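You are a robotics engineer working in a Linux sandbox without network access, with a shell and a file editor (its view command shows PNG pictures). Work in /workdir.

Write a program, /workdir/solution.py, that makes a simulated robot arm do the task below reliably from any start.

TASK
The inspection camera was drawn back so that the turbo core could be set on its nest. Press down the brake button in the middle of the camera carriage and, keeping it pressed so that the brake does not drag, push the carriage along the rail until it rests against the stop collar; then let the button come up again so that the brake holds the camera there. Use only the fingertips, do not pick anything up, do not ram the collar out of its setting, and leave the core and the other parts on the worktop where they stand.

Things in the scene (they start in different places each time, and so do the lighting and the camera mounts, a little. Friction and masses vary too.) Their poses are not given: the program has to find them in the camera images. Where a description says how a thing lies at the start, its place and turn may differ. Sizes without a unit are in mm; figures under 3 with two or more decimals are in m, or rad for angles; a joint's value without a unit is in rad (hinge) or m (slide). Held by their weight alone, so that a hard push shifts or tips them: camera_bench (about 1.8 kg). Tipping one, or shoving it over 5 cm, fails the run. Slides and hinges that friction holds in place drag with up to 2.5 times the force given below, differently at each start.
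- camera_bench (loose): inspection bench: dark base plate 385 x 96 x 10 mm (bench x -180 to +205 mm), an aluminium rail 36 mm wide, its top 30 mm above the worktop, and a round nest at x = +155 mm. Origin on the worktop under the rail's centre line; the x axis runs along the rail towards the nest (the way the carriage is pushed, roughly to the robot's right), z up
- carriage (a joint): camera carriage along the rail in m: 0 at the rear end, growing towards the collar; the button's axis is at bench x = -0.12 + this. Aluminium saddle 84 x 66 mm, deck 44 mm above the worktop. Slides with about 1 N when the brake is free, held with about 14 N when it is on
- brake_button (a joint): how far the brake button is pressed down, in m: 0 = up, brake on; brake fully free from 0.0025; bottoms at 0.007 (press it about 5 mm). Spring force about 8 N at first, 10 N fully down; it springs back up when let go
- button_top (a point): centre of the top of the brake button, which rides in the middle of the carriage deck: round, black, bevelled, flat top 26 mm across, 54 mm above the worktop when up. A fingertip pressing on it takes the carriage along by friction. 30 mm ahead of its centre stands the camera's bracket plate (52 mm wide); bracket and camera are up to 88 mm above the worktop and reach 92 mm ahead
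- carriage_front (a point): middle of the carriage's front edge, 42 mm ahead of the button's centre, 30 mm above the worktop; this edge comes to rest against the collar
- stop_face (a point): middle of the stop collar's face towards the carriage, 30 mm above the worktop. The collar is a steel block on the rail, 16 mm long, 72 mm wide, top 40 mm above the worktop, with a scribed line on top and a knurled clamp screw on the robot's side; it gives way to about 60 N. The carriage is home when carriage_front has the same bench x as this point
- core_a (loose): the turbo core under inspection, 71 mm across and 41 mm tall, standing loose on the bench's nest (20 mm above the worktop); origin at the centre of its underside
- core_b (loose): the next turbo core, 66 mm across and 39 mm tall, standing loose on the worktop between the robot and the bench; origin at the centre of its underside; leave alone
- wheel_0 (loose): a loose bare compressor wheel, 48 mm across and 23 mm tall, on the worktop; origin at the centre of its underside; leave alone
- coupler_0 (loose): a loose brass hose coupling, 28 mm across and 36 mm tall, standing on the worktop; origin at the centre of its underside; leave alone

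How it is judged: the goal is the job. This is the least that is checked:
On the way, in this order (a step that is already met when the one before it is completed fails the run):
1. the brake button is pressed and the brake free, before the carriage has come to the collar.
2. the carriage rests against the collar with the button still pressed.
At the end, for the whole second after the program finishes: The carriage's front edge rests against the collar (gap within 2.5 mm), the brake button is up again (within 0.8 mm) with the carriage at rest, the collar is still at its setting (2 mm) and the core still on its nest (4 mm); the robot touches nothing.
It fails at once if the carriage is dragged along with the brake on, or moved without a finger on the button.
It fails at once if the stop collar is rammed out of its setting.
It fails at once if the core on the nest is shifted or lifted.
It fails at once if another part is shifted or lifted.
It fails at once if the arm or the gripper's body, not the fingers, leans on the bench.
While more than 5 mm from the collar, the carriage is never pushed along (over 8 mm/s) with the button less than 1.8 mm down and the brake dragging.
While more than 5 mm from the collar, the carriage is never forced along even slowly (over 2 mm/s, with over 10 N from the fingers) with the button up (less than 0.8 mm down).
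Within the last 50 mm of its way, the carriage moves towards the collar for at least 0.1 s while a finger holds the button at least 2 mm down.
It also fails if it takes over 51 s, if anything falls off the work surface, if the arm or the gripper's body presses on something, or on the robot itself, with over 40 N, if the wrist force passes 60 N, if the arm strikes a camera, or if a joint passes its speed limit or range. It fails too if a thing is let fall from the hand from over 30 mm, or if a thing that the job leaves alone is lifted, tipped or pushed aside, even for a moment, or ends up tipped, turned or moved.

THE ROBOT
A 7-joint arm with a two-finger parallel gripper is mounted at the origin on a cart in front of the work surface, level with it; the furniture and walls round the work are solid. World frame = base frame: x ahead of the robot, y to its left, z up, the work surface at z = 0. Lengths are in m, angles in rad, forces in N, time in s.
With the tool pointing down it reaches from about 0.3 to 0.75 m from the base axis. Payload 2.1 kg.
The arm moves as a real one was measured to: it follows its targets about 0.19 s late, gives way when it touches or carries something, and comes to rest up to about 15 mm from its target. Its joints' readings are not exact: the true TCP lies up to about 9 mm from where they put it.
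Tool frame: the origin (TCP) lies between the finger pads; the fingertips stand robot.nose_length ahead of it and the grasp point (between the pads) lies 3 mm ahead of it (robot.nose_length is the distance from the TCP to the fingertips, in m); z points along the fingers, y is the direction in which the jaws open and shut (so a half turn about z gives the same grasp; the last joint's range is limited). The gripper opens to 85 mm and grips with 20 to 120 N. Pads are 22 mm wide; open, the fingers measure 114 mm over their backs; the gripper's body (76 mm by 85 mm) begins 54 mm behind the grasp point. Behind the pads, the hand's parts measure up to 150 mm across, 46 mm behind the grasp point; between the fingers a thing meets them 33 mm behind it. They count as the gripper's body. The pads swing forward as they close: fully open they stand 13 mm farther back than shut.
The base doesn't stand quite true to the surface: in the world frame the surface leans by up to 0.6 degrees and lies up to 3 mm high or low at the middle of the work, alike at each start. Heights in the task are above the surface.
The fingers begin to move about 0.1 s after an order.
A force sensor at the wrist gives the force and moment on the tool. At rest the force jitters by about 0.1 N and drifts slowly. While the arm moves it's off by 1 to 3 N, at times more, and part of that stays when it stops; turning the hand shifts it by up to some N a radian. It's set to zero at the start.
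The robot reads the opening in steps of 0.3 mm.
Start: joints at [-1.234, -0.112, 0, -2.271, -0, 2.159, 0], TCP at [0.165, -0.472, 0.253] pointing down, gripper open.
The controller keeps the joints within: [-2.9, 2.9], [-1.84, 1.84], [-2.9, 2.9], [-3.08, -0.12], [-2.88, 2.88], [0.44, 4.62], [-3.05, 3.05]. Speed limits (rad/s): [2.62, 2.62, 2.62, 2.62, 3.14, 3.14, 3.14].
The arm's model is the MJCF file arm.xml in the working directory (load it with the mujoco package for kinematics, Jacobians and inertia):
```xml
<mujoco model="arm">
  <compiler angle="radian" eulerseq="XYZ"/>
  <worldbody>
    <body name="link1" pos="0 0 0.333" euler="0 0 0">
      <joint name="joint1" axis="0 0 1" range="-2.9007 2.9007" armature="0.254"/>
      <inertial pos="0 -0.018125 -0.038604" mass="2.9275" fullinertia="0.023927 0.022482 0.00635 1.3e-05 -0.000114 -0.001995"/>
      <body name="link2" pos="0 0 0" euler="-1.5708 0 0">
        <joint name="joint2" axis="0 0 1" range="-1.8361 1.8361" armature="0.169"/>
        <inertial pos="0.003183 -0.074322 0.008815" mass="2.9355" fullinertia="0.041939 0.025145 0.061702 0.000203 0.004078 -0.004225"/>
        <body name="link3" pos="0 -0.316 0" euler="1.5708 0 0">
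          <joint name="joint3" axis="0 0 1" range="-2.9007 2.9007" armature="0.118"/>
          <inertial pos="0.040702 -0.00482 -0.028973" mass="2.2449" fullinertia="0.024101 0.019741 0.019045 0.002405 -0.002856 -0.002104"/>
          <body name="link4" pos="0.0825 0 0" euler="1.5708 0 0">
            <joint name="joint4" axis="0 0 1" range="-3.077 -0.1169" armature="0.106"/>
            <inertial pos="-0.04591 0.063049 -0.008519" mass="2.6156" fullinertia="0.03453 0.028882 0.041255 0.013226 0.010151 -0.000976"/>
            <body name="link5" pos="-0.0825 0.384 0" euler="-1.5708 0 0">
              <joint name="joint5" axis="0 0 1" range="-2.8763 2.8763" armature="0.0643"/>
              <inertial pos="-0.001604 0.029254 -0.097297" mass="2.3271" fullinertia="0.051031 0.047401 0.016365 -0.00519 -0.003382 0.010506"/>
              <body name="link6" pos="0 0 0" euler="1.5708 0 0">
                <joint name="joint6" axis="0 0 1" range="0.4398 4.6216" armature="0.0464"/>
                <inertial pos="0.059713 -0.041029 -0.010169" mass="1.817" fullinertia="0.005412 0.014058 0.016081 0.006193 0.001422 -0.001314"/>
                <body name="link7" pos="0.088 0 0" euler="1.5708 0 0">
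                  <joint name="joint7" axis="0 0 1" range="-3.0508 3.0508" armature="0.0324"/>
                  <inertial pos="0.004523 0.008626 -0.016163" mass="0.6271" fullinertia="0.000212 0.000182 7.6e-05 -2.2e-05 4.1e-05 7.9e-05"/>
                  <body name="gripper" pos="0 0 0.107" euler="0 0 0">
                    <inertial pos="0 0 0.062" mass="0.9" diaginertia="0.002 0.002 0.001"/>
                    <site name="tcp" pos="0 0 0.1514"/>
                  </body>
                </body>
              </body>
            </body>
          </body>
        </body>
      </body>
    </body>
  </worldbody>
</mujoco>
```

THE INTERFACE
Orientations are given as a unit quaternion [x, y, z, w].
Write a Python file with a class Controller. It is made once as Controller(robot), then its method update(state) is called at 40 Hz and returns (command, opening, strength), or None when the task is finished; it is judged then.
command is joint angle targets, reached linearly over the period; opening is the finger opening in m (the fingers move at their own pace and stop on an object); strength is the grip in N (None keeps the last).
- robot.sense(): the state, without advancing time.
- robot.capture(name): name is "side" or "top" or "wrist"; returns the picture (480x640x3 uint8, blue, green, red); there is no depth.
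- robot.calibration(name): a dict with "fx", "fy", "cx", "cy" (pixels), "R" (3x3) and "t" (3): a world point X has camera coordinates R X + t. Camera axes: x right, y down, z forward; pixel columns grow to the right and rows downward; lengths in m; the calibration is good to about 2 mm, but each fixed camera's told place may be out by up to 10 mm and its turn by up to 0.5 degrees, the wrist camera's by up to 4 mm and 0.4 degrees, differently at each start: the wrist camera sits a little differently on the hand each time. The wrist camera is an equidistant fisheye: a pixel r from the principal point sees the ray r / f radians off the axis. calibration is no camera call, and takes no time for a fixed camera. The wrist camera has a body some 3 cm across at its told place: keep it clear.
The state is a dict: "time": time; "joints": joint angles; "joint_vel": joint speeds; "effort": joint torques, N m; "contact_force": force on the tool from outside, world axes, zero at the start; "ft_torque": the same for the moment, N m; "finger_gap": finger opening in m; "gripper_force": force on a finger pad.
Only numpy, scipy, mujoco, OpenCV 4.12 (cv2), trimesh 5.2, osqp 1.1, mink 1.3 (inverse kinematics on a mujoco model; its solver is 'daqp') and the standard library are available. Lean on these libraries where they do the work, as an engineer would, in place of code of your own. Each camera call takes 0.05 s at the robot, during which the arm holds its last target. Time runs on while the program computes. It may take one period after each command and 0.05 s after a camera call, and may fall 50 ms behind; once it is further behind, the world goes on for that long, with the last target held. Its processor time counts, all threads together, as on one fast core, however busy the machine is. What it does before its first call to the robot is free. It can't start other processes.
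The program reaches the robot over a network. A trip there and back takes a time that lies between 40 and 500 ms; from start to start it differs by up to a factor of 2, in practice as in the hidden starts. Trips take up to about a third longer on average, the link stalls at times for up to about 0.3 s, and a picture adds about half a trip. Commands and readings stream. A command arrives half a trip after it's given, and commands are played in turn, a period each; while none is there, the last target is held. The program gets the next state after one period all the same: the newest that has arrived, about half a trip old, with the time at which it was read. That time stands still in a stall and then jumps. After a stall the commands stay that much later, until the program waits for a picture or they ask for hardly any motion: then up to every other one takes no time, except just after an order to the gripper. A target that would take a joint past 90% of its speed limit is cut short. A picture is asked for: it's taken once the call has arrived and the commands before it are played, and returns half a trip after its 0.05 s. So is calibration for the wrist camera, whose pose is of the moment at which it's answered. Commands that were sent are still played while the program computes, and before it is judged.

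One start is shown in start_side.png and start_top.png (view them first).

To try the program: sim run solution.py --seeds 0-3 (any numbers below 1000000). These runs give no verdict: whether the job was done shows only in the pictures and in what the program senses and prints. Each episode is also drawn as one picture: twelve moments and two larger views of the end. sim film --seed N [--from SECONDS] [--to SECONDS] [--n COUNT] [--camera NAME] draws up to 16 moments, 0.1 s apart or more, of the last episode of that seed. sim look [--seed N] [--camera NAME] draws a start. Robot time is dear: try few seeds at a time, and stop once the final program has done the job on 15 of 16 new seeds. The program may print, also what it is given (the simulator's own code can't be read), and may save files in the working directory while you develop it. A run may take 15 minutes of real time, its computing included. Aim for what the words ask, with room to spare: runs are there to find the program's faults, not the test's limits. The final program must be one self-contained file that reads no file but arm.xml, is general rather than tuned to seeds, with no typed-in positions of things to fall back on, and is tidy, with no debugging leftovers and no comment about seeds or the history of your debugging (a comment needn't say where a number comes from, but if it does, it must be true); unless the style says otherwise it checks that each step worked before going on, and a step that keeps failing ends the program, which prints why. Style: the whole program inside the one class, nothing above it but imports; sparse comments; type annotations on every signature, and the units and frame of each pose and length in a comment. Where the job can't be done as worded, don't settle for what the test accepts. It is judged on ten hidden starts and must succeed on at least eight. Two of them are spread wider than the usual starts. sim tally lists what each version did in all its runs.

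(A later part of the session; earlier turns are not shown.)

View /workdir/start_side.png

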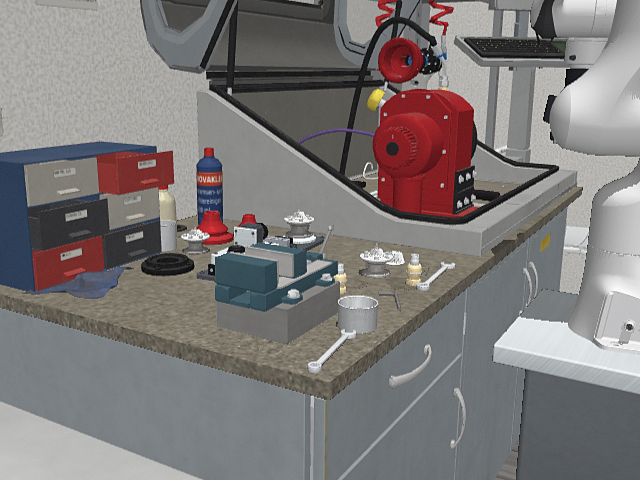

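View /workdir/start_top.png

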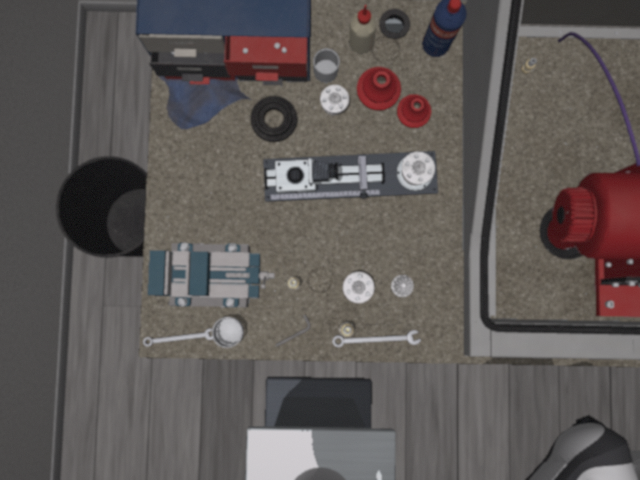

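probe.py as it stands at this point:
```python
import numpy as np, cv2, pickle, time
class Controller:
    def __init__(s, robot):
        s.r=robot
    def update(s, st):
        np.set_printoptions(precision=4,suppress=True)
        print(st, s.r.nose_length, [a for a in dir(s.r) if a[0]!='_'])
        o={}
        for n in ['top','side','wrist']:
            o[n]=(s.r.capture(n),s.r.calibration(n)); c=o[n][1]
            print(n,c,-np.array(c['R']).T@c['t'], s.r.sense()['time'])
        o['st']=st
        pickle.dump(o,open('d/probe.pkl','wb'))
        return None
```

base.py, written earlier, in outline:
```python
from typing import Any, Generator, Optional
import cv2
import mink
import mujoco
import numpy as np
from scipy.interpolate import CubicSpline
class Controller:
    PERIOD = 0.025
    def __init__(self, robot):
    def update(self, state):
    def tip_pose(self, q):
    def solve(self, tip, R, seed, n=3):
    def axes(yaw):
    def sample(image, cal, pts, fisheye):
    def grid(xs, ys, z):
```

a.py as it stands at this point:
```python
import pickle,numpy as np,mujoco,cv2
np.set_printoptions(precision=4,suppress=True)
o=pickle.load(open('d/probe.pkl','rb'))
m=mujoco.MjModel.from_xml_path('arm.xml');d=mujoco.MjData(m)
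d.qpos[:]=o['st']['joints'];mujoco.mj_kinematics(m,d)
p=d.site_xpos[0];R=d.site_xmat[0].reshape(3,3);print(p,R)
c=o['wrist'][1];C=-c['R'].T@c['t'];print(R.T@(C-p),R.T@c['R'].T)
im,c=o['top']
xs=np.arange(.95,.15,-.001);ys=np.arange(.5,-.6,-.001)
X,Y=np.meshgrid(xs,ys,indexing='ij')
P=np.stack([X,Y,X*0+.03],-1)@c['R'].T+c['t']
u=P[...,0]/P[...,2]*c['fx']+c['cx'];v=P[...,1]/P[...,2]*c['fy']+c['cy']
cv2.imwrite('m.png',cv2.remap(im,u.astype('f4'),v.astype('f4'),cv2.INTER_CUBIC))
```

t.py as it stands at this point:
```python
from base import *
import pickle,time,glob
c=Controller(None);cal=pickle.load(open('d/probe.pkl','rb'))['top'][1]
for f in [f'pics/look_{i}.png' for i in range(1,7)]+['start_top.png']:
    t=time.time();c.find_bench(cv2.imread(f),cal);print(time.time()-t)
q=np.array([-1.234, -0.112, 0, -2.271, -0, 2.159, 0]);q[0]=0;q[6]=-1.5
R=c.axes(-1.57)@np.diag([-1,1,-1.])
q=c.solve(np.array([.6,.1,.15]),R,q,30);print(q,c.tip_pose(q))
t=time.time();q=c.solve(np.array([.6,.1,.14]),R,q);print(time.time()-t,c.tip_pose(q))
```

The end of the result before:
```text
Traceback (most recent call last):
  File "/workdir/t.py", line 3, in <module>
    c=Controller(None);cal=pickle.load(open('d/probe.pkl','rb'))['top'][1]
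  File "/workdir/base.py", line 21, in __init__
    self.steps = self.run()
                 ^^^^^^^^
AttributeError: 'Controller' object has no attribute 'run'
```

```bash
cd /workdir; sed -i 's/^c=Controller(None)/Controller.run=lambda s:None;c=Controller(None)/' t.py; python t.py
```

```text
top [0.602 0.076 0.05 ] -111.5 93.27641 28.061998 0.15560443740560004
0.04145193099975586
top [0.676 0.072 0.05 ] -86.0 59.459106 25.610712 0.18279783256002702
0.03602886199951172
top [0.676 0.098 0.05 ] -107.5 89.060684 33.11855 0.1703896456892835
0.03679347038269043
top [0.644 0.094 0.05 ] -96.0 79.84725 46.52017 0.14867846100241877
0.036485910415649414
top [0.618 0.07  0.05 ] -108.0 83.37784 25.742052 0.1608674153467291
0.036330223083496094
top [0.692 0.096 0.05 ] -103.5 82.35126 30.925463 0.18967170036194148
0.03661179542541504
top [0.714 0.072 0.05 ] -87.0 85.6128 31.040064 0.13625019403116312
0.0355677604675293
[ 0.1227589   0.2976775   0.04488723 -1.96266487 -0.01708498  2.25998813
 -1.39504643] (array([0.60000231, 0.09999018, 0.14999941]), array([[-7.87636145e-04,  9.99999690e-01,  2.62398216e-06],
       [ 9.99999690e-01,  7.87636189e-04, -1.66099315e-05],
       [-1.66119930e-05,  2.61089876e-06, -1.00000000e+00]]))
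0.0002777576446533203 (array([0.60000051, 0.09999967, 0.14000109]), array([[-7.95944142e-04,  9.99999683e-01,  2.43676721e-06],
       [ 9.99999683e-01,  7.95944143e-04, -4.39760160e-07],
       [-4.41699551e-07,  2.43641641e-06, -1.00000000e+00]]))
```

```bash
cd /workdir; cat base.py > probe.py; cat >> probe.py <<'E'

    def hold(self,T):
        for _ in range(int(T*40)): yield self.command
    def line(self,goal,R,T):
        p0=self.tip_pose(self.command)[0]
        for u in np.linspace(0,1,int(T*40)):
            yield self.solve(p0+(goal-p0)*u*u*(3-2*u),R,self.command)
    def snap(self):
        im=self.robot.capture('wrist');cal=self.robot.calibration('wrist');st=self.robot.sense()
        self.pics.append((im,cal,st))
        p,R=self.tip_pose(st['joints']);C=-cal['R'].T@cal['t']
        print(st['time'],'err',(p-self.tip_pose(self.command)[0])*1e3,st['joints']-self.command,'cam',R.T@(C-p)*1e3,(R.T@cal['R'].T)[:,2],st['contact_force'])
    def run(self):
        import pickle
        np.set_printoptions(precision=4,suppress=True,linewidth=200)
        self.pics=[];log=[]
        for c in self.job():
            log.append((self.state,c)); yield c
        pickle.dump((self.pics,log),open('d/p1.pkl','wb'))
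    def job(self):
        q0=self.state['joints'].copy()
        b,yaw=self.find_bench(self.robot.capture('top'),self.robot.calibration('top'))
        A=self.axes(yaw);R=A@np.diag([-1,1,-1.])
        via=q0.copy();via[0]=-0.3;via[6]=-1.2
        q=self.solve(b+A@[-.02,0,.11],R,via,30)
        sp=CubicSpline([0,1.6,3.2],[q0,via,q],bc_type='clamped')
        for t in np.arange(0,3.21,.025): yield sp(t)
        yield from self.hold(1);self.snap()
        yield from self.line(b+A@[0,0,.06],R,1.2);yield from self.hold(1);self.snap()
        yield from self.line(b+A@[0.11,0,.06],R,5);yield from self.hold(1);self.snap()
        yield from self.line(b+A@[-0.01,0,.06],R,3);yield from self.hold(1);self.snap()
        yield from self.line(b+A@[-0.01,0,.02],R,3);yield from self.hold(1);self.snap()
E
sim run probe.py --seeds 0; python -c "
import pickle,cv2,numpy as np
p,l=pickle.load(open('d/p1.pkl','rb'))
cv2.imwrite('m.png',np.vstack([np.hstack([p[0][0],p[1][0]]),np.hstack([p[2][0],p[4][0]])]))"
```

View /workdir/m.png

```text
seed 0: ran (23.08 s)
  peaks (forces smoothed over 0.04 s; joint_speed as a share of its limit): {'wrist_N': 1.02, 'joint_speed': 0.32}
  printed:
    top [0.602 0.076 0.05 ] -111.5 93.261505 28.386534 0.1556246948300668
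    4.5833 err [-7.2293 -1.5453 -2.0498] [-0.0027 -0.0076 -0.0037 -0.0132  0.0212 -0.0094 -0.0224] cam [ -72.7889   16.0562 -143.2457] [ 0.2826 -0.0001  0.9592] [-1.1845 -1.5929 -0.233 ]
    7.025 err [-2.7361  0.0565 -0.8931] [ 0.0013  0.0052  0.0033  0.0102 -0.0173 -0.0233  0.0238] cam [ -72.7816   16.0596 -143.2527] [ 0.2826 -0.0001  0.9592] [-1.0075 -1.3793 -0.205 ]
    13.2667 err [ 1.8802  0.7609 -6.5709] [ 0.0029  0.029   0.0023  0.029  -0.0173 -0.0229  0.0247] cam [ -72.792    16.0618 -143.2407] [ 0.2826 -0.0001  0.9592] [-1.0243 -1.3695 -0.1514]
    17.5167 err [-1.4638 -4.9667 -2.5084] [-0.0074 -0.0085  0.0023 -0.0242 -0.0129  0.0281 -0.0086] cam [ -72.792    16.0607 -143.2431] [ 0.2826 -0.0001  0.9592] [-1.1653 -1.6426 -0.2072]
    21.75 err [-6.9415 -5.55   -0.3376] [-0.0074 -0.0087  0.0023 -0.0107 -0.0129 -0.0158 -0.0085] cam [ -72.7895   16.0657 -143.2549] [ 0.2826 -0.0001  0.9592] [-0.8487 -1.4301 -0.0984]
seed 0 drawn, picture: /workdir/pics/film_2_0.png
1 run
```

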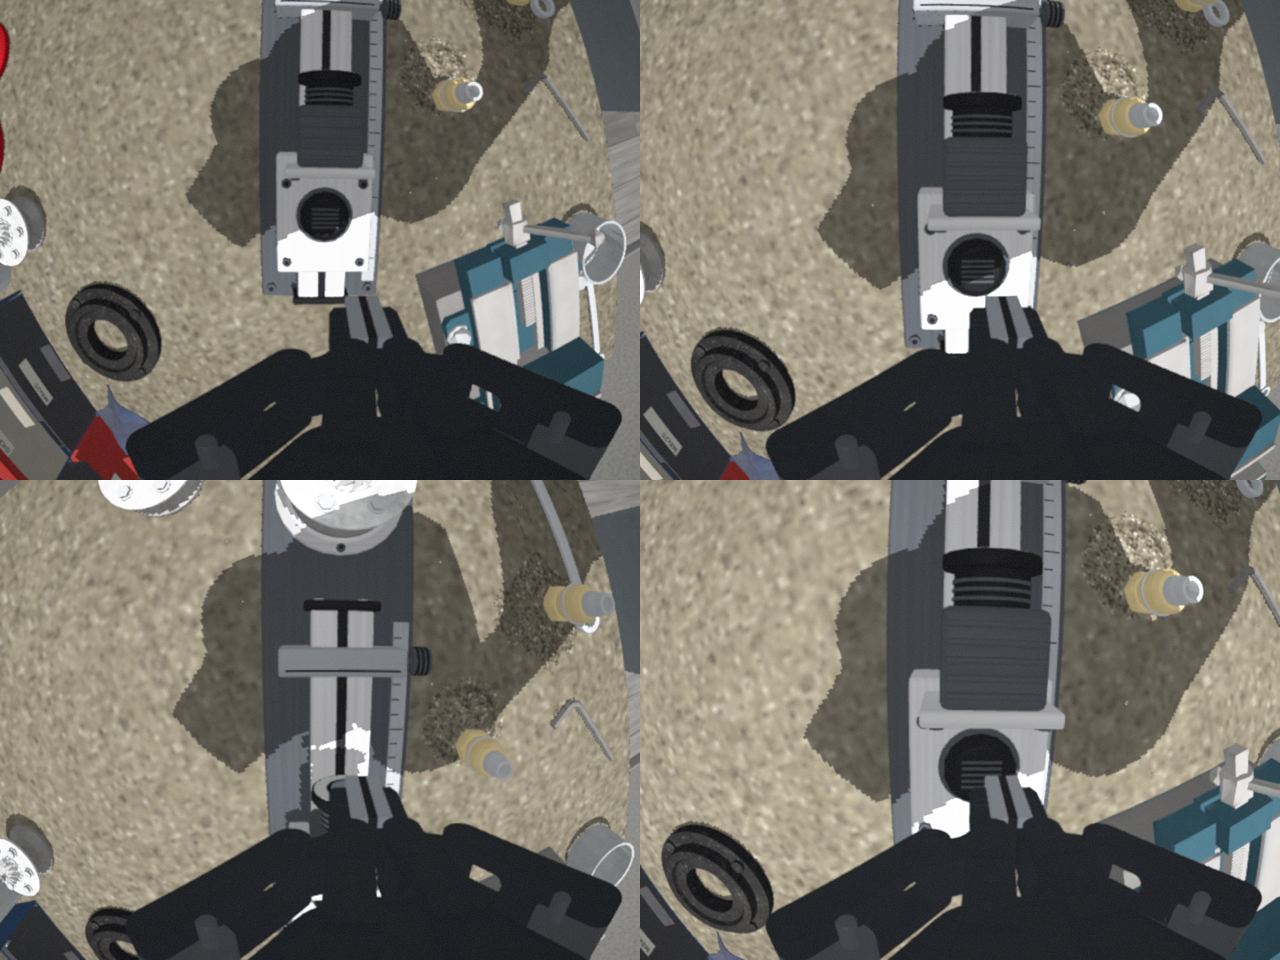

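```bash
cd /workdir; cat > a.py <<'E'
import pickle,numpy as np,mujoco,cv2
from base import Controller
Controller.run=lambda s:None;c=Controller(None)
np.set_printoptions(precision=4,suppress=True,linewidth=200)
pics,log=pickle.load(open('d/p1.pkl','rb'))
t=np.array([s['time'] for s,_ in log]);q=np.array([s['joints'] for s,_ in log]);u=np.array([x for _,x in log]);e=np.array([s['effort'] for s,_ in log]);v=np.array([s['joint_vel'] for s,_ in log]);F=np.array([s['contact_force'] for s,_ in log])
m,d=c.model,c.data
g=[]
for qq in q:
    d.qpos[:]=qq;mujoco.mj_forward(m,d);g.append(d.qfrc_bias.copy())
g=np.array(g)
try:
    import matplotlib;matplotlib.use('Agg');import matplotlib.pyplot as P
except Exception as ex: print(ex);raise
f,a=P.subplots(7,3,figsize=(18,14))
for j in range(7):
    a[j,0].plot(t[130:],q[130:,j],t[130:],u[130:,j]);a[j,1].plot(t[130:],(u-q)[130:,j]);a[j,2].plot(t[130:],(e-g)[130:,j])
P.tight_layout();P.savefig('m.png',dpi=90)
print(t[:30],t[160:190])
E
python a.py
```

View /workdir/m.png

View /workdir/pics/film_2_0.png

```text
No module named 'matplotlib'
Traceback (most recent call last):
  File "/workdir/a.py", line 13, in <module>
    import matplotlib;matplotlib.use('Agg');import matplotlib.pyplot as P
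    ^^^^^^^^^^^^^^^^^
ModuleNotFoundError: No module named 'matplotlib'
```

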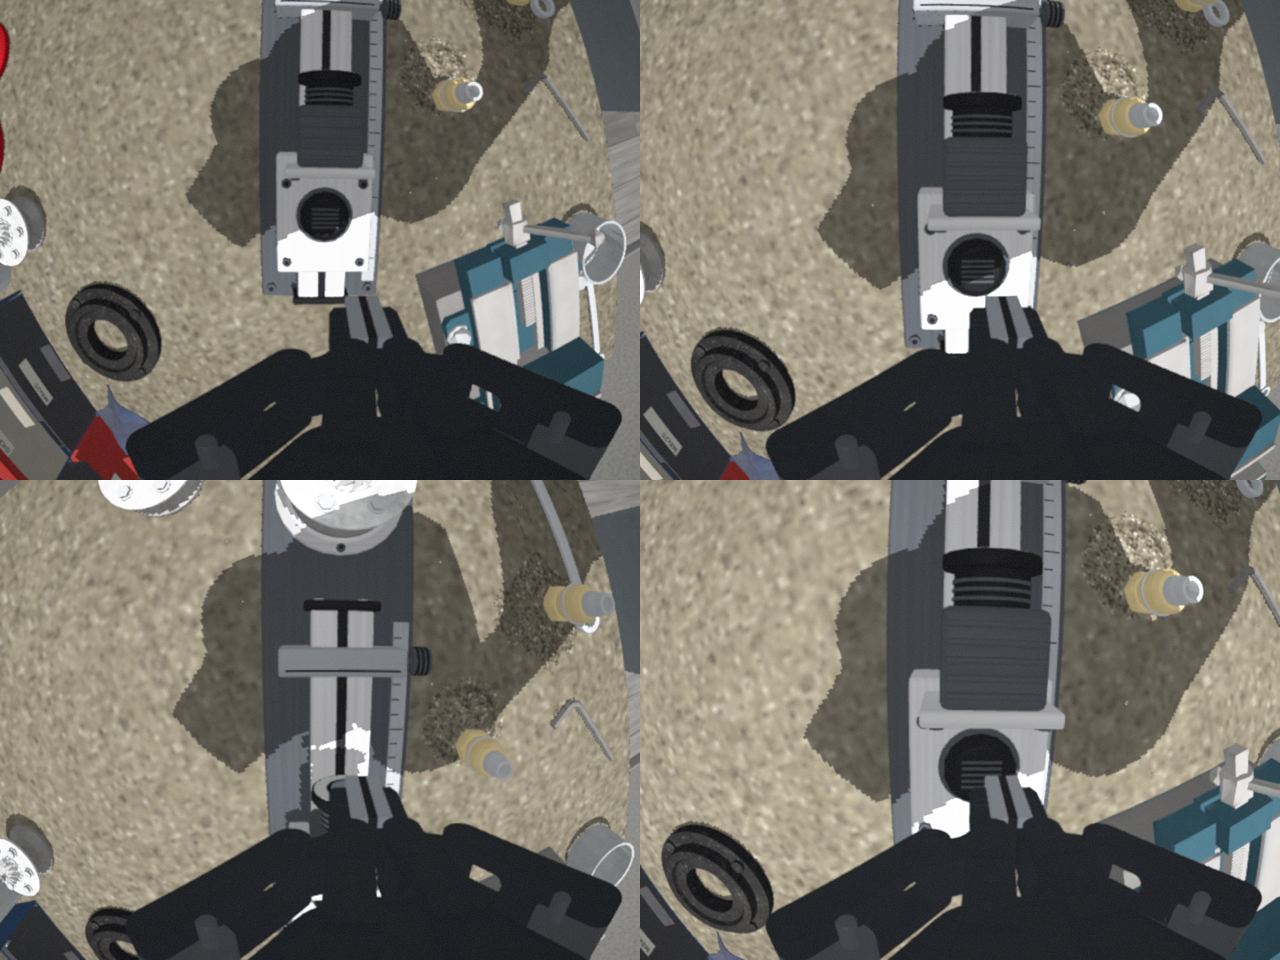

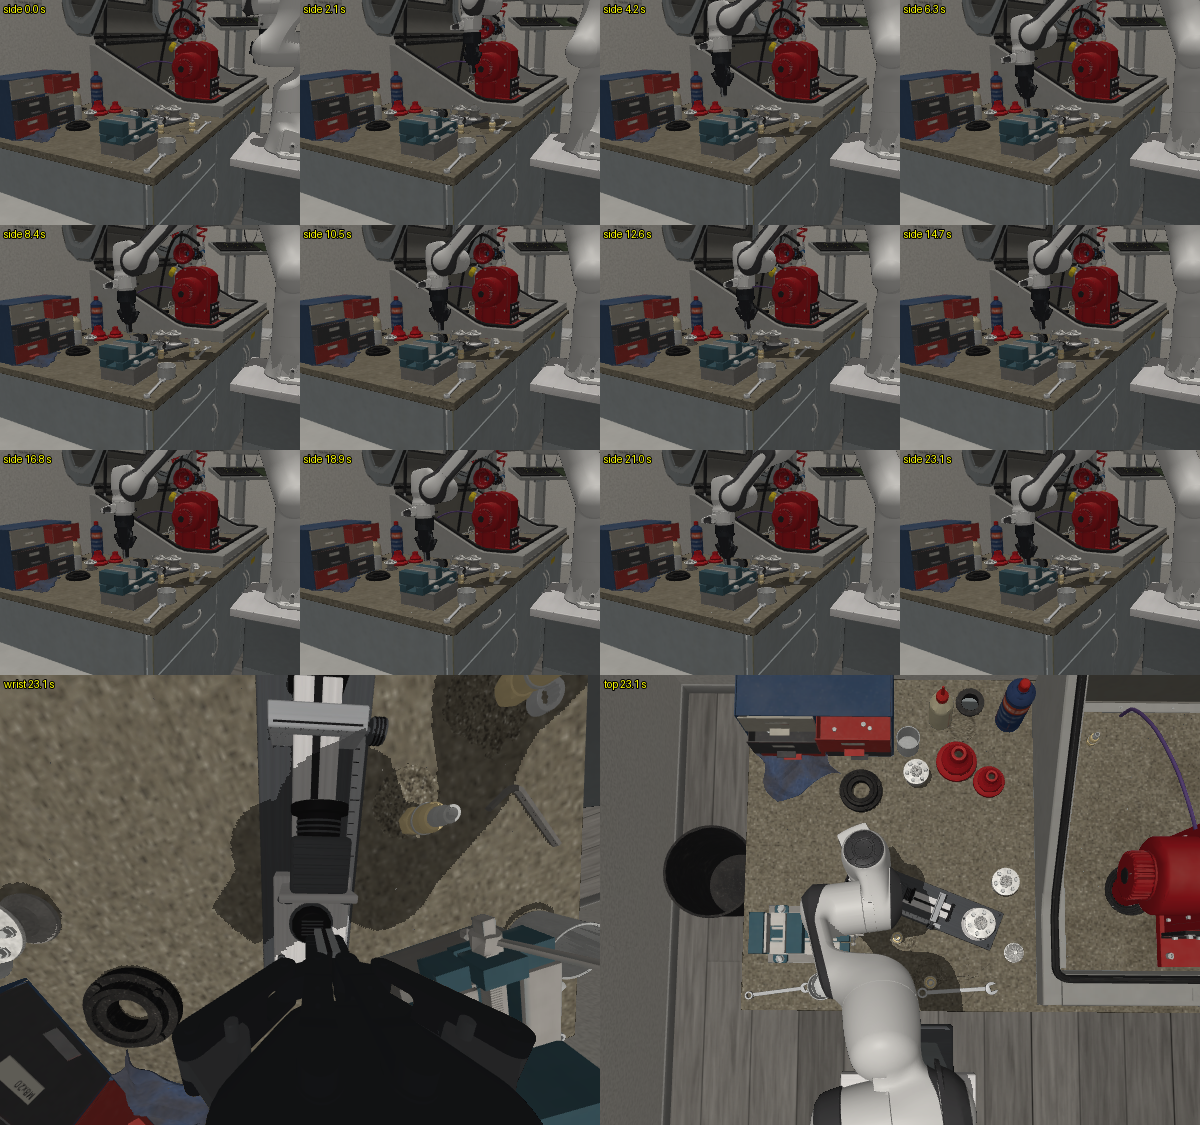

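```bash
cd /workdir; cat > pl.py <<'E'
import cv2,numpy as np
def panel(t,ys,name,w=560,h=170,lim=None):
    im=np.full((h,w,3),255,np.uint8);lo=min(np.min(y) for y in ys);hi=max(np.max(y) for y in ys)+1e-9
    if lim: lo,hi=lim
    X=lambda t:50+(t-T0)/(T1-T0)*(w-55);T0,T1=t[0],t[-1];Y=lambda y:h-15-(y-lo)/(hi-lo)*(h-25)
    for k in range(int(T0)+1,int(T1)+1):
        cv2.line(im,(int(X(k)),0),(int(X(k)),h-15),(230,)*3)
        if k%2==0:cv2.putText(im,str(k),(int(X(k))-5,h-3),0,.35,(0,0,0))
    for v in np.linspace(lo,hi,5):
        cv2.line(im,(50,int(Y(v))),(w,int(Y(v))),(220,)*3);cv2.putText(im,'%.3g'%v,(0,int(Y(v))+3),0,.35,(0,0,0))
    for y,c in zip(ys,[(200,0,0),(0,0,220),(0,150,0),(150,0,150)]):
        cv2.polylines(im,[np.stack([X(t),Y(y)],1).astype(np.int32)],False,c)
    cv2.putText(im,name,(60,20),0,.45,(0,0,0));return im
E
sed -i '/^try:/,$d' a.py; cat >> a.py <<'E'
from pl import panel
s=slice(130,None)
cv2.imwrite('m.png',np.vstack([np.hstack([panel(t[s],[q[s,j],u[s,j]],f'q{j+1}'),panel(t[s],[(u-q)[s,j]],'u-q'),panel(t[s],[(e-g)[s,j]],'tau')]) for j in range(7)]))
print(t[:30],t[160:190])
A=[];b=[]
for i in range(150,len(t)):
    if np.abs(v[i]).max()>.004 or np.abs(u[i]-u[i-10]).max()>1e-3: continue
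    d.qpos[:]=q[i];mujoco.mj_forward(m,d);J=np.zeros((6,7));mujoco.mj_jacBody(m,d,J[:3],J[3:],m.body('gripper').id)
    dq=u[i]-q[i]
    A.append(np.c_[np.diag(dq),J[:3].T@J[:3]@dq,J[3:].T@J[3:]@dq,np.eye(7)]);b.append((e-g)[i])
A=np.vstack(A);b=np.hstack(b);x=np.linalg.lstsq(A,b,rcond=None)[0];print(x,(A@x-b).std(),b.std())
E
python a.py
```

View /workdir/m.png

```text
[0.    0.15  0.175 0.2   0.225 0.25  0.275 0.3   0.325 0.35  0.375 0.4   0.425 0.45  0.475 0.5   0.525 0.55  0.575 0.6   0.625 0.65  0.675 0.7   0.725 0.75  0.775 0.8   0.825 0.85 ] [4.125  4.15   4.175  4.2    4.225  4.25   4.275  4.3    4.325  4.35   4.6083 4.6333 4.6583 4.6833 4.7083 4.7333 4.7583 4.7833 4.8083 4.8333 4.85   4.8833 4.9083 4.9333 4.9583 4.9833 5.0083 5.0333
 5.0583 5.0833]
[ 39.7643  29.2612  47.257   25.1431  35.352   25.4217  10.21   403.668   14.6845  -0.0979   0.032   -0.0394  -0.2185  -0.0106  -0.0501   0.0408] 0.039041078677874076 0.7871440990573145
```

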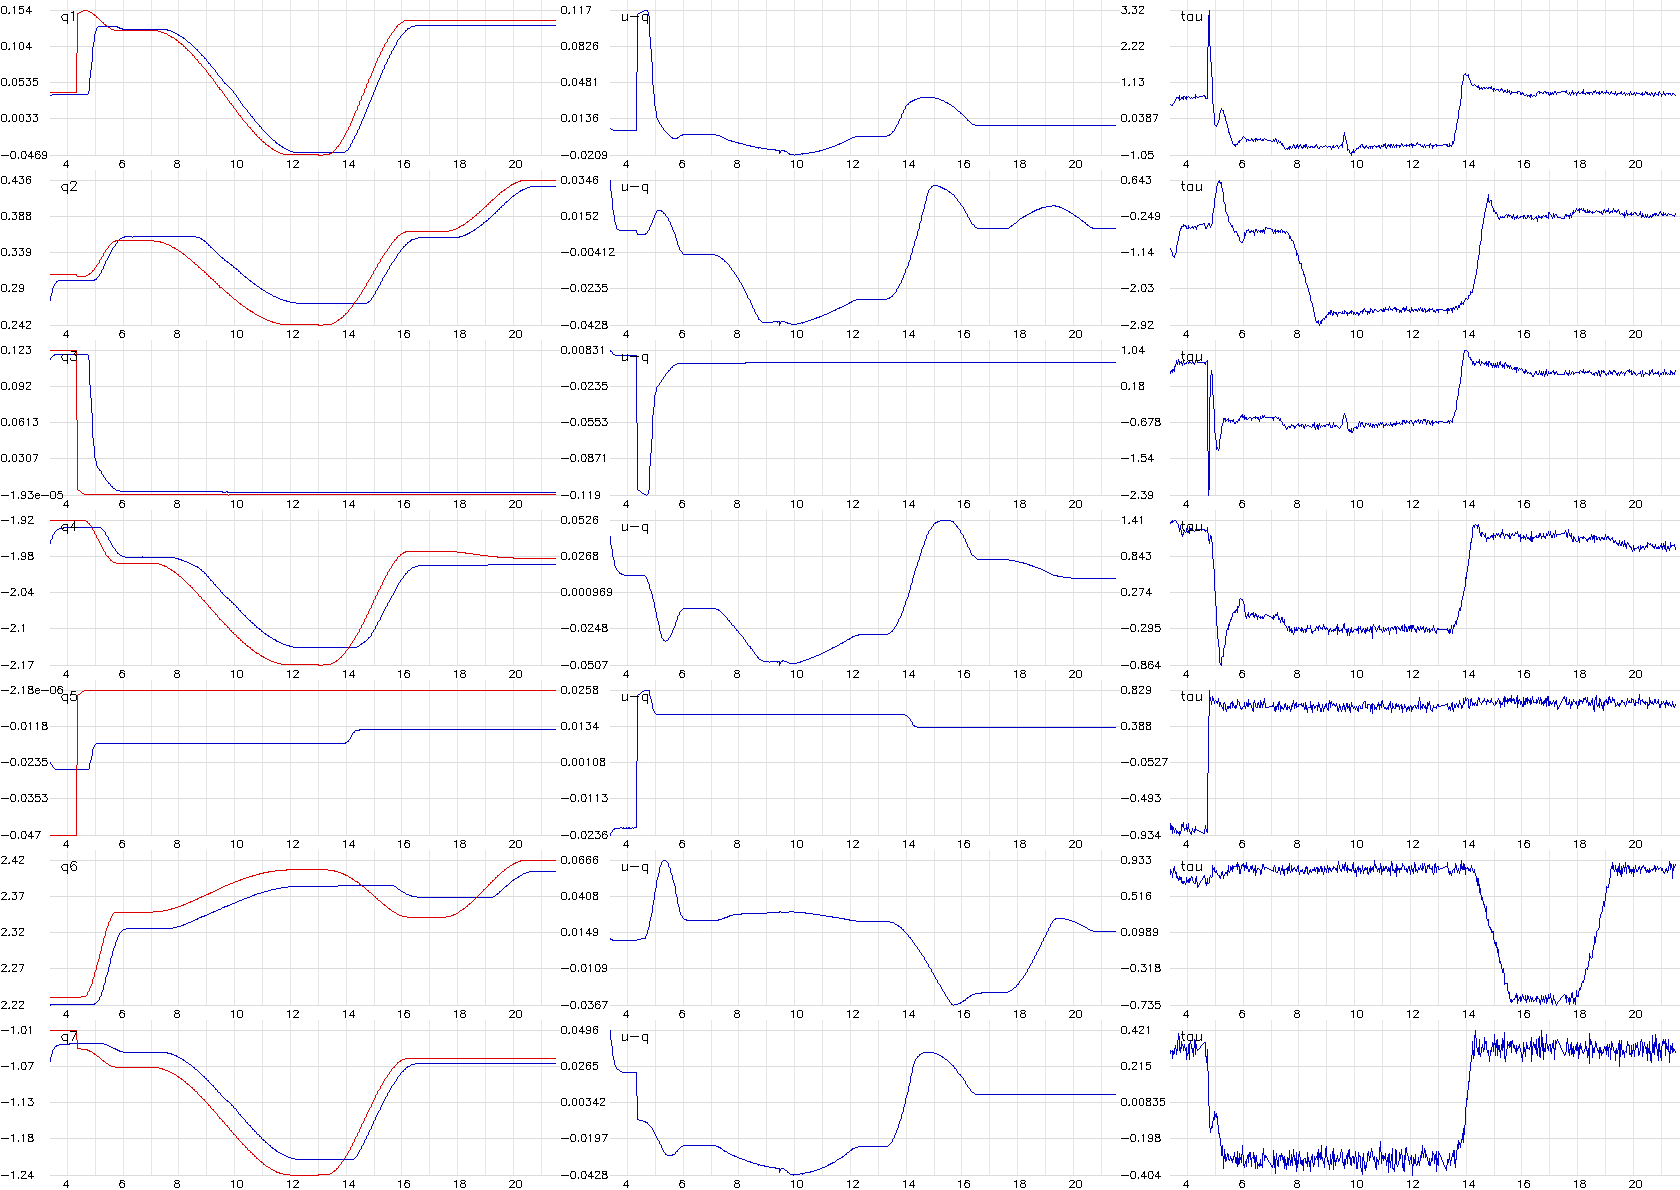

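```bash
cd /workdir; cat > solution.py <<'E'
from collections import deque
from typing import Any, Generator, Iterator, Optional

import cv2
import mink
import mujoco
import numpy as np
from scipy.interpolate import CubicSpline
from scipy.optimize import least_squares


class Controller:
    """Presses the brake button with the shut fingertips and slides the carriage to the collar.

    Units are m, rad, N and s. "World" is the robot's base frame. "Rail" is the world frame
    turned about z so that x points along the rail to the nest. "Tip" is the middle of the
    shut fingertips. The steps are generators that yield one joint target per period.
    """

    class Failure(Exception):
        """A step did not work."""

    Steps = Iterator[np.ndarray]

    PERIOD = 0.025  # s
    GRIP = 60.0  # N
    ATTEMPTS = 3
    LAST_ATTEMPT = 33.0  # s, a later attempt would not finish in time

    PLATE_TOP = 0.010  # m above the worktop
    COLLAR_TOP = 0.040  # m above the worktop
    BUTTON_RIM = 0.049  # m above the worktop, where the button's outline is seen
    BUTTON_TOP = 0.054  # m above the worktop
    HOME_SPAN = 0.058  # m, rail x, from the button's axis to the collar's far edge when home
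    HOME_GAP = 0.002  # m, rail x, largest measured gap that counts as home

    VIEW = np.array([-0.035, -0.016, 0.090])  # m, rail, tip from the button top for pictures
    HOVER = np.array([-0.002, 0.0, 0.025])  # m, rail, tip from the button top before pressing
    DEPTH = 0.0053  # m, button travel held while sliding
    FREE_DEPTH = 0.0038  # m, least button travel at which the carriage is pushed
    SLIDE_SPEED = 0.020  # m/s
    CREEP_SPEED = 0.008  # m/s
    PRESS_SPEED = 0.013  # m/s

    LAG = 12  # periods between giving a target and reading the arm there
    POSITION_GAIN = 2.0  # 1/s
    ADMITTANCE = 0.003  # m/s per N

    def __init__(self, robot: Any) -> None:
        self.robot = robot
        self.nose = robot.nose_length  # m, tool z, from the TCP to the tip
        self.model = mujoco.MjModel.from_xml_path("arm.xml")
        self.data = mujoco.MjData(self.model)
        self.config = mink.Configuration(self.model)
        self.tool_task = mink.FrameTask("tcp", "site", 1.0, 0.5)
        self.elbow_task = mink.PostureTask(self.model, [0, 0, 0.2, 0, 0, 0, 0])
        self.elbow_task.set_target(np.zeros(7))
        self.limits = [mink.ConfigurationLimit(self.model, min_distance_from_limits=0.05)]

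        self.state: dict = {}
        self.command = np.zeros(7)  # rad, latest joint target
        self.rail = np.eye(3)  # rail axes as columns, world
        self.target = np.zeros(3)  # m, rail, commanded tip
        self.button = np.zeros(3)  # m, rail, centre of the button's top when up
        self.forces: deque = deque(maxlen=40)  # N, world, latest wrist readings
        self.tare = np.zeros(3)  # N, world
        self.steps = self.run()

    def update(self, state: dict) -> Optional[tuple[np.ndarray, float, float]]:
        self.state = state
        self.forces.append(np.array(state["contact_force"]))
        command = next(self.steps, None)
        if command is None:
            return None
        self.command = command
        return command, 0.0, self.GRIP

    # The job

    def run(self) -> Steps:
        self.command = np.array(self.state["joints"])
        try:
            gap = yield from self.survey()  # m, rail x, from the carriage to the collar
            yield from self.swing_to_bench()
            self.inspect()
            for _ in range(self.ATTEMPTS):
                seated = yield from self.attempt(gap)
                gap = self.find_gap(*self.inspect())
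                if seated and gap < self.HOME_GAP:
                    print(f"Done: the carriage is at the collar (gap seen: {gap * 1e3:.1f} mm).")
                    return
                if self.state["time"] + gap / self.SLIDE_SPEED > self.LAST_ATTEMPT:
                    break
            raise self.Failure(f"the carriage is not seated (gap seen: {gap * 1e3:.1f} mm)")
        except self.Failure as failure:
            print(f"Stopped: {failure}.")

    def survey(self) -> Generator[np.ndarray, None, float]:
        """Sets the rail frame and the button from the top camera; returns the gap (m, rail x)."""
        for _ in range(self.ATTEMPTS):
            image, camera = self.picture("top")
            try:
                self.rail, self.button = self.find_bench(image, camera)
                return self.find_gap(image, camera)
            except self.Failure as failure:
                print(f"Survey failed: {failure}.")
                yield self.command
        raise self.Failure("the top camera does not show the bench")

    def swing_to_bench(self) -> Steps:
        """Turns about the base first and reaches out late, which keeps clear of the furniture."""
        self.target = self.button + self.VIEW
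        start = self.command
        ahead = np.r_[0.0, start[1:6], -np.pi / 2]
        goal = self.solve(self.target, ahead, 50)
        via = start + (goal - start) * [0.7, 0, 0, 0, 0, 0, 0.7]
        path = CubicSpline([0.0, 1.7, 3.4], [start, via, goal], bc_type="clamped")
        for time in self.ticks(3.4):
            yield path(time)
        yield from self.rest(0.6)
        if np.linalg.norm(self.tip() - self.target) > 0.03:
            raise self.Failure("the arm did not reach the bench")
        if self.state["finger_gap"] > 0.004:
            raise self.Failure("the fingers did not shut")

    def inspect(self) -> tuple[np.ndarray, dict]:
        """Updates the button's place from the wrist camera; returns the picture used."""
        for _ in range(self.ATTEMPTS):
            image, camera = self.picture("wrist")
            centre = self.find_button(image, camera)
            if centre is not None:
                self.button[:2] = centre
                return image, camera
        raise self.Failure("the wrist camera does not show the button")

    def attempt(self, gap: float) -> Generator[np.ndarray, None, bool]:
        """Presses, slides over the gap (m, rail x) and lets go; tells if the collar was felt."""
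        seated = False
        try:
            yield from self.hover()
            yield from self.touch()
            yield from self.press()
            yield from self.slide(gap)
            seated = True
        except self.Failure as failure:
            print(f"Attempt failed: {failure}.")
        yield from self.release(2.0 if seated else 0.0)
        yield from self.move(self.button + self.VIEW, 1.5)
        yield from self.rest(0.5)
        return seated

    def hover(self) -> Steps:
        goal = self.button + self.HOVER  # m, rail
        yield from self.move(goal, 1.6)
        for _ in self.ticks(2.0):
            if np.linalg.norm((goal - self.tip())[:2]) < 0.002:
                break
            yield self.drive(self.seek(goal))
        if np.linalg.norm((goal - self.tip())[:2]) > 0.005:
            raise self.Failure("the fingertips did not settle over the button")
        self.tare = np.mean(list(self.forces)[-8:], axis=0)

    def touch(self) -> Steps:
        """Descends until the button's spring preload is half taken up, which gives its height."""
        for _ in self.ticks(6.0):
            load = self.force()[2]
            if load > 4.5:
                self.button[2] = self.tip()[2]
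                break
            velocity = self.seek(self.button + self.HOVER) if load < 1.5 else np.zeros(3)
            velocity[2] = -self.PRESS_SPEED
            yield self.drive(velocity)
        else:
            raise self.Failure("the fingertips met nothing")
        if abs(self.button[2] - self.BUTTON_TOP) > 0.018:
            raise self.Failure("the fingertips met something other than the button")

    def press(self) -> Steps:
        for _ in self.ticks(4.0):
            if self.depth() > self.DEPTH - 0.001:
                return
            if self.force()[2] > 20.0:
                break
            velocity = self.comply(0.0)
            velocity[2] = self.hold_depth()
            yield self.drive(velocity)
        raise self.Failure("the button did not go down")

    def slide(self, gap: float) -> Steps:
        """Pushes the carriage over the gap (m, rail x) until it stalls against the collar."""
        home = self.tip()[0] + gap  # m, rail x
        grip = self.button[:2] - self.tip()[:2]  # m, rail, button from the tip
        places: deque = deque(maxlen=12)  # m, rail x, latest tip readings
        drags = [1.5]  # N, rail x, push needed while running free
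        speed = 0.0
        for _ in self.ticks(gap / self.SLIDE_SPEED + 8.0):
            tip, push = self.tip(), -self.force()[0]
            self.button[:2] = tip[:2] + grip
            places.append(tip[0])
            left = home - tip[0]
            stalled = places[-1] - places[0] < 0.001
            if not stalled and left > 0.008:
                drags.append(push)
            excess = push - np.median(drags[-40:])
            if left < 0.008 and stalled and excess > 2.5:
                return
            if excess > 8.0:
                raise self.Failure("the carriage is blocked")
            if left < -0.010 or self.force()[2] < 4.0:
                raise self.Failure("the fingertips slipped on the button")
            wanted = np.interp(left, [0.008, 0.022], [self.CREEP_SPEED, self.SLIDE_SPEED])
            speed = min(wanted, speed + 0.02 * self.PERIOD) if self.depth() > self.FREE_DEPTH else 0.0
            yield self.drive(np.array([speed, self.comply(0.0)[1], self.hold_depth()]))
        raise self.Failure("the carriage did not reach the collar")

    def release(self, push: float) -> Steps:
        """Lets the button up, keeping a light push (N, rail x) until the brake holds."""
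        for _ in self.ticks(5.0):
            if self.depth() < -0.004:
                return
            velocity = self.comply(push if self.depth() > 0.0005 else 0.0)
            velocity[2] = self.PRESS_SPEED
            yield self.drive(velocity)
        raise self.Failure("the fingertips did not come off the button")

    # Motion

    def ticks(self, duration: float) -> np.ndarray:
        return np.arange(1, round(duration / self.PERIOD) + 1) * self.PERIOD

    def tip(self) -> np.ndarray:
        """Tip position by the joint readings (m, rail)."""
        self.data.qpos[:] = self.state["joints"]
        mujoco.mj_kinematics(self.model, self.data)
        site = self.data.site("tcp")
        return (site.xpos + self.nose * site.xmat.reshape(3, 3)[:, 2]) @ self.rail

    def force(self) -> np.ndarray:
        """Force on the fingers (N, rail)."""
        return (np.mean(list(self.forces)[-3:], axis=0) - self.tare) @ self.rail

    def depth(self) -> float:
        """How far the tip is below the top of the unpressed button (m)."""
        return self.button[2] - self.tip()[2]

    def seek(self, goal: np.ndarray) -> np.ndarray:
        """Target velocity (m/s, rail) that brings the tip to the goal (m, rail)."""
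        return np.clip(self.POSITION_GAIN * (goal - self.tip()), -0.02, 0.02)

    def hold_depth(self) -> float:
        """Target velocity (m/s, rail z) that keeps the button pressed."""
        return self.POSITION_GAIN * (self.depth() - self.DEPTH)

    def comply(self, push: float) -> np.ndarray:
        """Target velocity (m/s, rail) that gives way to all but a push (N, rail x)."""
        return np.clip(self.ADMITTANCE * (self.force() + [push, 0, 0]), -0.015, 0.015)

    def drive(self, velocity: np.ndarray) -> np.ndarray:
        """Advances the target by one period at this velocity (m/s, rail)."""
        self.target = self.target + velocity * self.PERIOD
        return self.solve(self.target, self.command, 3)

    def move(self, goal: np.ndarray, duration: float) -> Steps:
        """Moves the tip straight to the goal (m, rail), correcting the arm's error on the way."""
        start = self.tip()
        path = deque([start] * self.LAG, maxlen=self.LAG)
        for time in self.ticks(duration + self.LAG * self.PERIOD):
            share = min(time / duration, 1.0)
            path.append(start + (goal - start) * share**2 * (3 - 2 * share))
            yield self.drive((path[-1] - path[-2]) / self.PERIOD + self.seek(path[0]))

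    def rest(self, duration: float) -> Steps:
        for _ in self.ticks(duration):
            yield self.command

    def solve(self, tip: np.ndarray, guess: np.ndarray, iterations: int) -> np.ndarray:
        """Joints for this tip (m, rail): fingers down, jaws across the rail, wrist camera ahead."""
        tool = self.rail @ np.diag([-1.0, 1.0, -1.0])
        tcp = self.rail @ tip - self.nose * tool[:, 2]  # m, world
        self.tool_task.set_target(mink.SE3.from_rotation_and_translation(mink.SO3.from_matrix(tool), tcp))
        self.config.update(guess)
        tasks = [self.tool_task, self.elbow_task]
        for _ in range(iterations):
            step = mink.solve_ik(self.config, tasks, 1.0, "daqp", damping=1e-3, limits=self.limits)
            self.config.integrate_inplace(step, 1.0)
        return self.config.q.copy()

    # Vision

    def picture(self, name: str) -> tuple[np.ndarray, dict]:
        image = self.robot.capture(name).astype(np.float32)
        return image, dict(self.robot.calibration(name), fisheye=name == "wrist")

    @staticmethod
    def turn(yaw: float) -> np.ndarray:
        return cv2.Rodrigues(np.array([0.0, 0.0, yaw]))[0]

    @staticmethod
    def grid(xs: np.ndarray, ys: np.ndarray, z: float) -> np.ndarray:
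        """Level grid of points (m, the caller's frame), with x along each row."""
        x, y = np.meshgrid(xs, ys)
        return np.stack([x, y, np.full_like(x, z)], axis=-1)

    @staticmethod
    def sample(image: np.ndarray, camera: dict, points: np.ndarray) -> np.ndarray:
        """What the picture shows at a grid of points (m, world)."""
        x, y, z = np.moveaxis(points @ np.transpose(camera["R"]) + camera["t"], -1, 0)
        off_axis = np.hypot(x, y) + 1e-12
        scale = np.arctan2(off_axis, z) / off_axis if camera["fisheye"] else 1 / z
        columns = np.float32(x * scale * camera["fx"] + camera["cx"])
        rows = np.float32(y * scale * camera["fy"] + camera["cy"])
        return cv2.remap(image, columns, rows, cv2.INTER_LINEAR)

    @staticmethod
    def button_score(plan: np.ndarray, step: float) -> np.ndarray:
        """How much each cell (step m wide) of a plan view looks like a dark disc on a bright deck."""
        reach = round(0.026 / step)
        radius = np.hypot(*np.mgrid[-reach:reach + 1, -reach:reach + 1]) * step
        ring = np.uint8((radius > 0.020) & (radius < 0.025))
        disc = np.float32(radius < 0.012)
        contrast = cv2.erode(plan, ring) - cv2.filter2D(plan, -1, disc / disc.sum())
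        return cv2.GaussianBlur(contrast, (0, 0), 1)

    def find_bench(self, image: np.ndarray, camera: dict) -> tuple[np.ndarray, np.ndarray]:
        """Rail axes (world) and button top (m, rail), searched for over the arm's reach."""
        grey = image.mean(axis=2)
        step = 0.002  # m
        points = self.grid(np.arange(0.3, 0.85, step), np.arange(-0.35, 0.45, step), self.BUTTON_RIM)  # m, world
        score = self.button_score(self.sample(grey, camera, points), step)

        # The base plate is blue-grey and the worktop brown: compare them along the plate's long edges.
        warmth = np.clip((image[..., 2] - image[..., 0]) / (grey + 10), 0, 0.3)
        sides = np.array([-0.056, -0.052, -0.044, -0.040, 0.040, 0.044, 0.052, 0.056])  # m, rail y
        lanes = self.grid(np.arange(-0.04, 0.26, 0.003), sides, self.PLATE_TOP)  # m, rail, from the button
        weights = np.sign(np.abs(sides) - 0.048) / 4
        turns = [self.turn(yaw) for yaw in np.radians(np.arange(-150, -30, 0.5))]
        candidates = []
        for _ in range(3):
            foot = points.reshape(-1, 3)[score.argmax()] * [1, 1, 0]  # m, world
            fits = [weights @ self.sample(warmth, camera, lanes @ turn.T + foot).mean(axis=1) for turn in turns]
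            candidates.append((max(fits) * max(score.max(), 0.0), turns[np.argmax(fits)], foot))
            score[np.linalg.norm((points - foot)[..., :2], axis=-1) < 0.03] = -np.inf
        quality, rail, foot = max(candidates, key=lambda candidate: candidate[0])
        if quality < 1.0:
            raise self.Failure("no button on a base plate was seen")
        return rail, foot @ rail + [0, 0, self.BUTTON_TOP]

    def find_button(self, image: np.ndarray, camera: dict) -> Optional[np.ndarray]:
        """Centre of the button's outline (m, rail x and y), if it is seen near where it is expected."""
        step = 0.0005  # m
        span = np.arange(-0.055, 0.055, step)
        points = self.button + self.grid(span, span, self.BUTTON_RIM - self.BUTTON_TOP)  # m, rail
        plan = self.sample(image.mean(axis=2), camera, points @ self.rail.T)
        score = self.button_score(plan[::2, ::2], 2 * step)[25:-25, 25:-25]
        rough = points[::2, ::2][25:-25, 25:-25].reshape(-1, 3)[score.argmax(), :2]

        radius = np.linalg.norm(points[..., :2] - rough, axis=-1)
        level = np.median(plan[radius < 0.012]) + score.max() / 2
        dark = np.uint8((plan < level) & (radius < 0.024))
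        outlines = cv2.findContours(dark, cv2.RETR_EXTERNAL, cv2.CHAIN_APPROX_NONE)[0]
        if score.max() < 10 or not outlines:
            return None
        columns, rows = max(outlines, key=cv2.contourArea)[:, 0].T
        rim = points[rows, columns, :2]
        fit = least_squares(lambda circle: np.linalg.norm(rim - circle[:2], axis=1) - circle[2],
                            [*rough, 0.016], loss="soft_l1", f_scale=step)
        return fit.x[:2] if 0.012 < fit.x[2] < 0.020 and np.median(np.abs(fit.fun)) < 0.001 else None

    def find_gap(self, image: np.ndarray, camera: dict) -> float:
        """Gap from the carriage to the collar (m, rail x), by the collar's far edge beside the rail."""
        step = 0.0005  # m
        along = np.arange(0.038, 0.225, step)  # m, rail x, from the button
        across = np.outer([-1, 1], np.arange(0.025, 0.032, 0.001)).ravel()  # m, rail y
        points = self.button + self.grid(along, across, self.COLLAR_TOP - self.BUTTON_TOP)
        lanes = np.log(self.sample(image.mean(axis=2), camera, points @ self.rail.T) + 5)
        seen = (lanes > np.log(6)).all(axis=0)
        lanes = lanes.reshape(2, -1, len(along)).mean(axis=1)[:, seen]

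        # Each window holds the bright collar, then its edge, then the dark plate.
        windows = np.lib.stride_tricks.sliding_window_view(lanes, 44, axis=1)
        contrast = (windows[..., :22].min(axis=2) - windows[..., 32:].max(axis=2)).mean(axis=0)
        best = contrast.argmax()
        if contrast[best] < 0.2:
            raise self.Failure("the collar was not seen")
        edge = slice(best + 18, best + 38)
        fall = np.clip(-np.gradient(np.exp(lanes).mean(axis=0))[edge], 0, None) ** 2
        return float(np.average(along[seen][edge], weights=fall)) - self.HOME_SPAN
E
cat > logtail.py <<'E'


_Base = Controller
class Controller(_Base):
    def __init__(s, robot):
        s.log=[];s.pics=[];s.phase='';super().__init__(robot)
    def picture(s,n):
        r=super().picture(n);s.pics.append((r[0].astype('u1'),r[1],s.rail.copy(),s.button.copy()));return r
    def find_gap(s,*a):
        g=super().find_gap(*a);print('gap %.1f t %.1f'%(g*1e3,s.state['time']),np.round(s.rail@s.button,4),'yaw %.1f'%np.degrees(np.arctan2(s.rail[1,0],s.rail[0,0])));return g
    def find_button(s,*a):
        c=super().find_button(*a);print('button shift',None if c is None else np.round((c-s.button[:2])*1e3,1));return c
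    def update(s,st):
        r=super().update(st)
        g=s.steps;names=[]
        while g is not None: names.append(g.__name__);g=g.gi_yieldfrom
        s.log.append(dict(st=st,u=s.command,tip=s.tip(),tgt=s.target.copy(),F=s.force(),b=s.button.copy(),ph=names[min(2,len(names)-1)]))
        if r is None:
            import pickle
            n='d/r_%05d.pkl'%(int(s.pics[0][1]['fx']*1e4)%100000);print(n)
            pickle.dump((s.pics,s.log),open(n,'wb'))
        return r
E
cat > show.py <<'E'
import sys,pickle,numpy as np,cv2
from pl import panel
cols=[]
for f in sys.argv[1:]:
    pics,log=pickle.load(open(f,'rb'));L=[l for l in log if l['ph'] in('touch','press','slide','release')]
    t=np.array([l['st']['time'] for l in L]);G=lambda k:np.array([l[k] for l in L]);tip,tgt,F,b=G('tip')*1e3,G('tgt')*1e3,G('F'),G('b')*1e3
    cols.append(np.vstack([panel(t,[b[-1,2]-tip[:,2]],'depth '+f,lim=(0,8)),panel(t,[F[:,2]],'Fz'),panel(t,[F[:,0],F[:,1]],'Fx,Fy'),panel(t[4:],[(tip[4:,0]-tip[:-4,0])/np.maximum(t[4:]-t[:-4],.02)],'vx'),panel(t,[tip[:,1]-b[0,1]],'y'),panel(t,list((tgt-tip).T),'tgt-tip')]))
cv2.imwrite('m.png',np.hstack(cols))
E
cat solution.py logtail.py > dev.py; sim run dev.py --seeds 0; python show.py d/r_*.pkl
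```

View /workdir/m.png

```text
seed 0: ran (24.52 s, 0.13 s of it while the program computed)
  peaks (forces smoothed over 0.04 s; joint_speed as a share of its limit): {'wrist_N': 11.35, 'joint_speed': 0.3}
  printed:
    gap 103.7 t 0.0 [0.602 0.076 0.054] yaw -111.5
    button shift [0.6 3.3]
    button shift [ 1.1 -0.1]
    gap 0.2 t 22.9 [ 0.5656 -0.0248  0.0579] yaw -111.5
    Done: the carriage is at the collar (gap seen: 0.2 mm).
    d/r_35114.pkl
seed 0 drawn, picture: /workdir/pics/film_3_0.png
1 run
```

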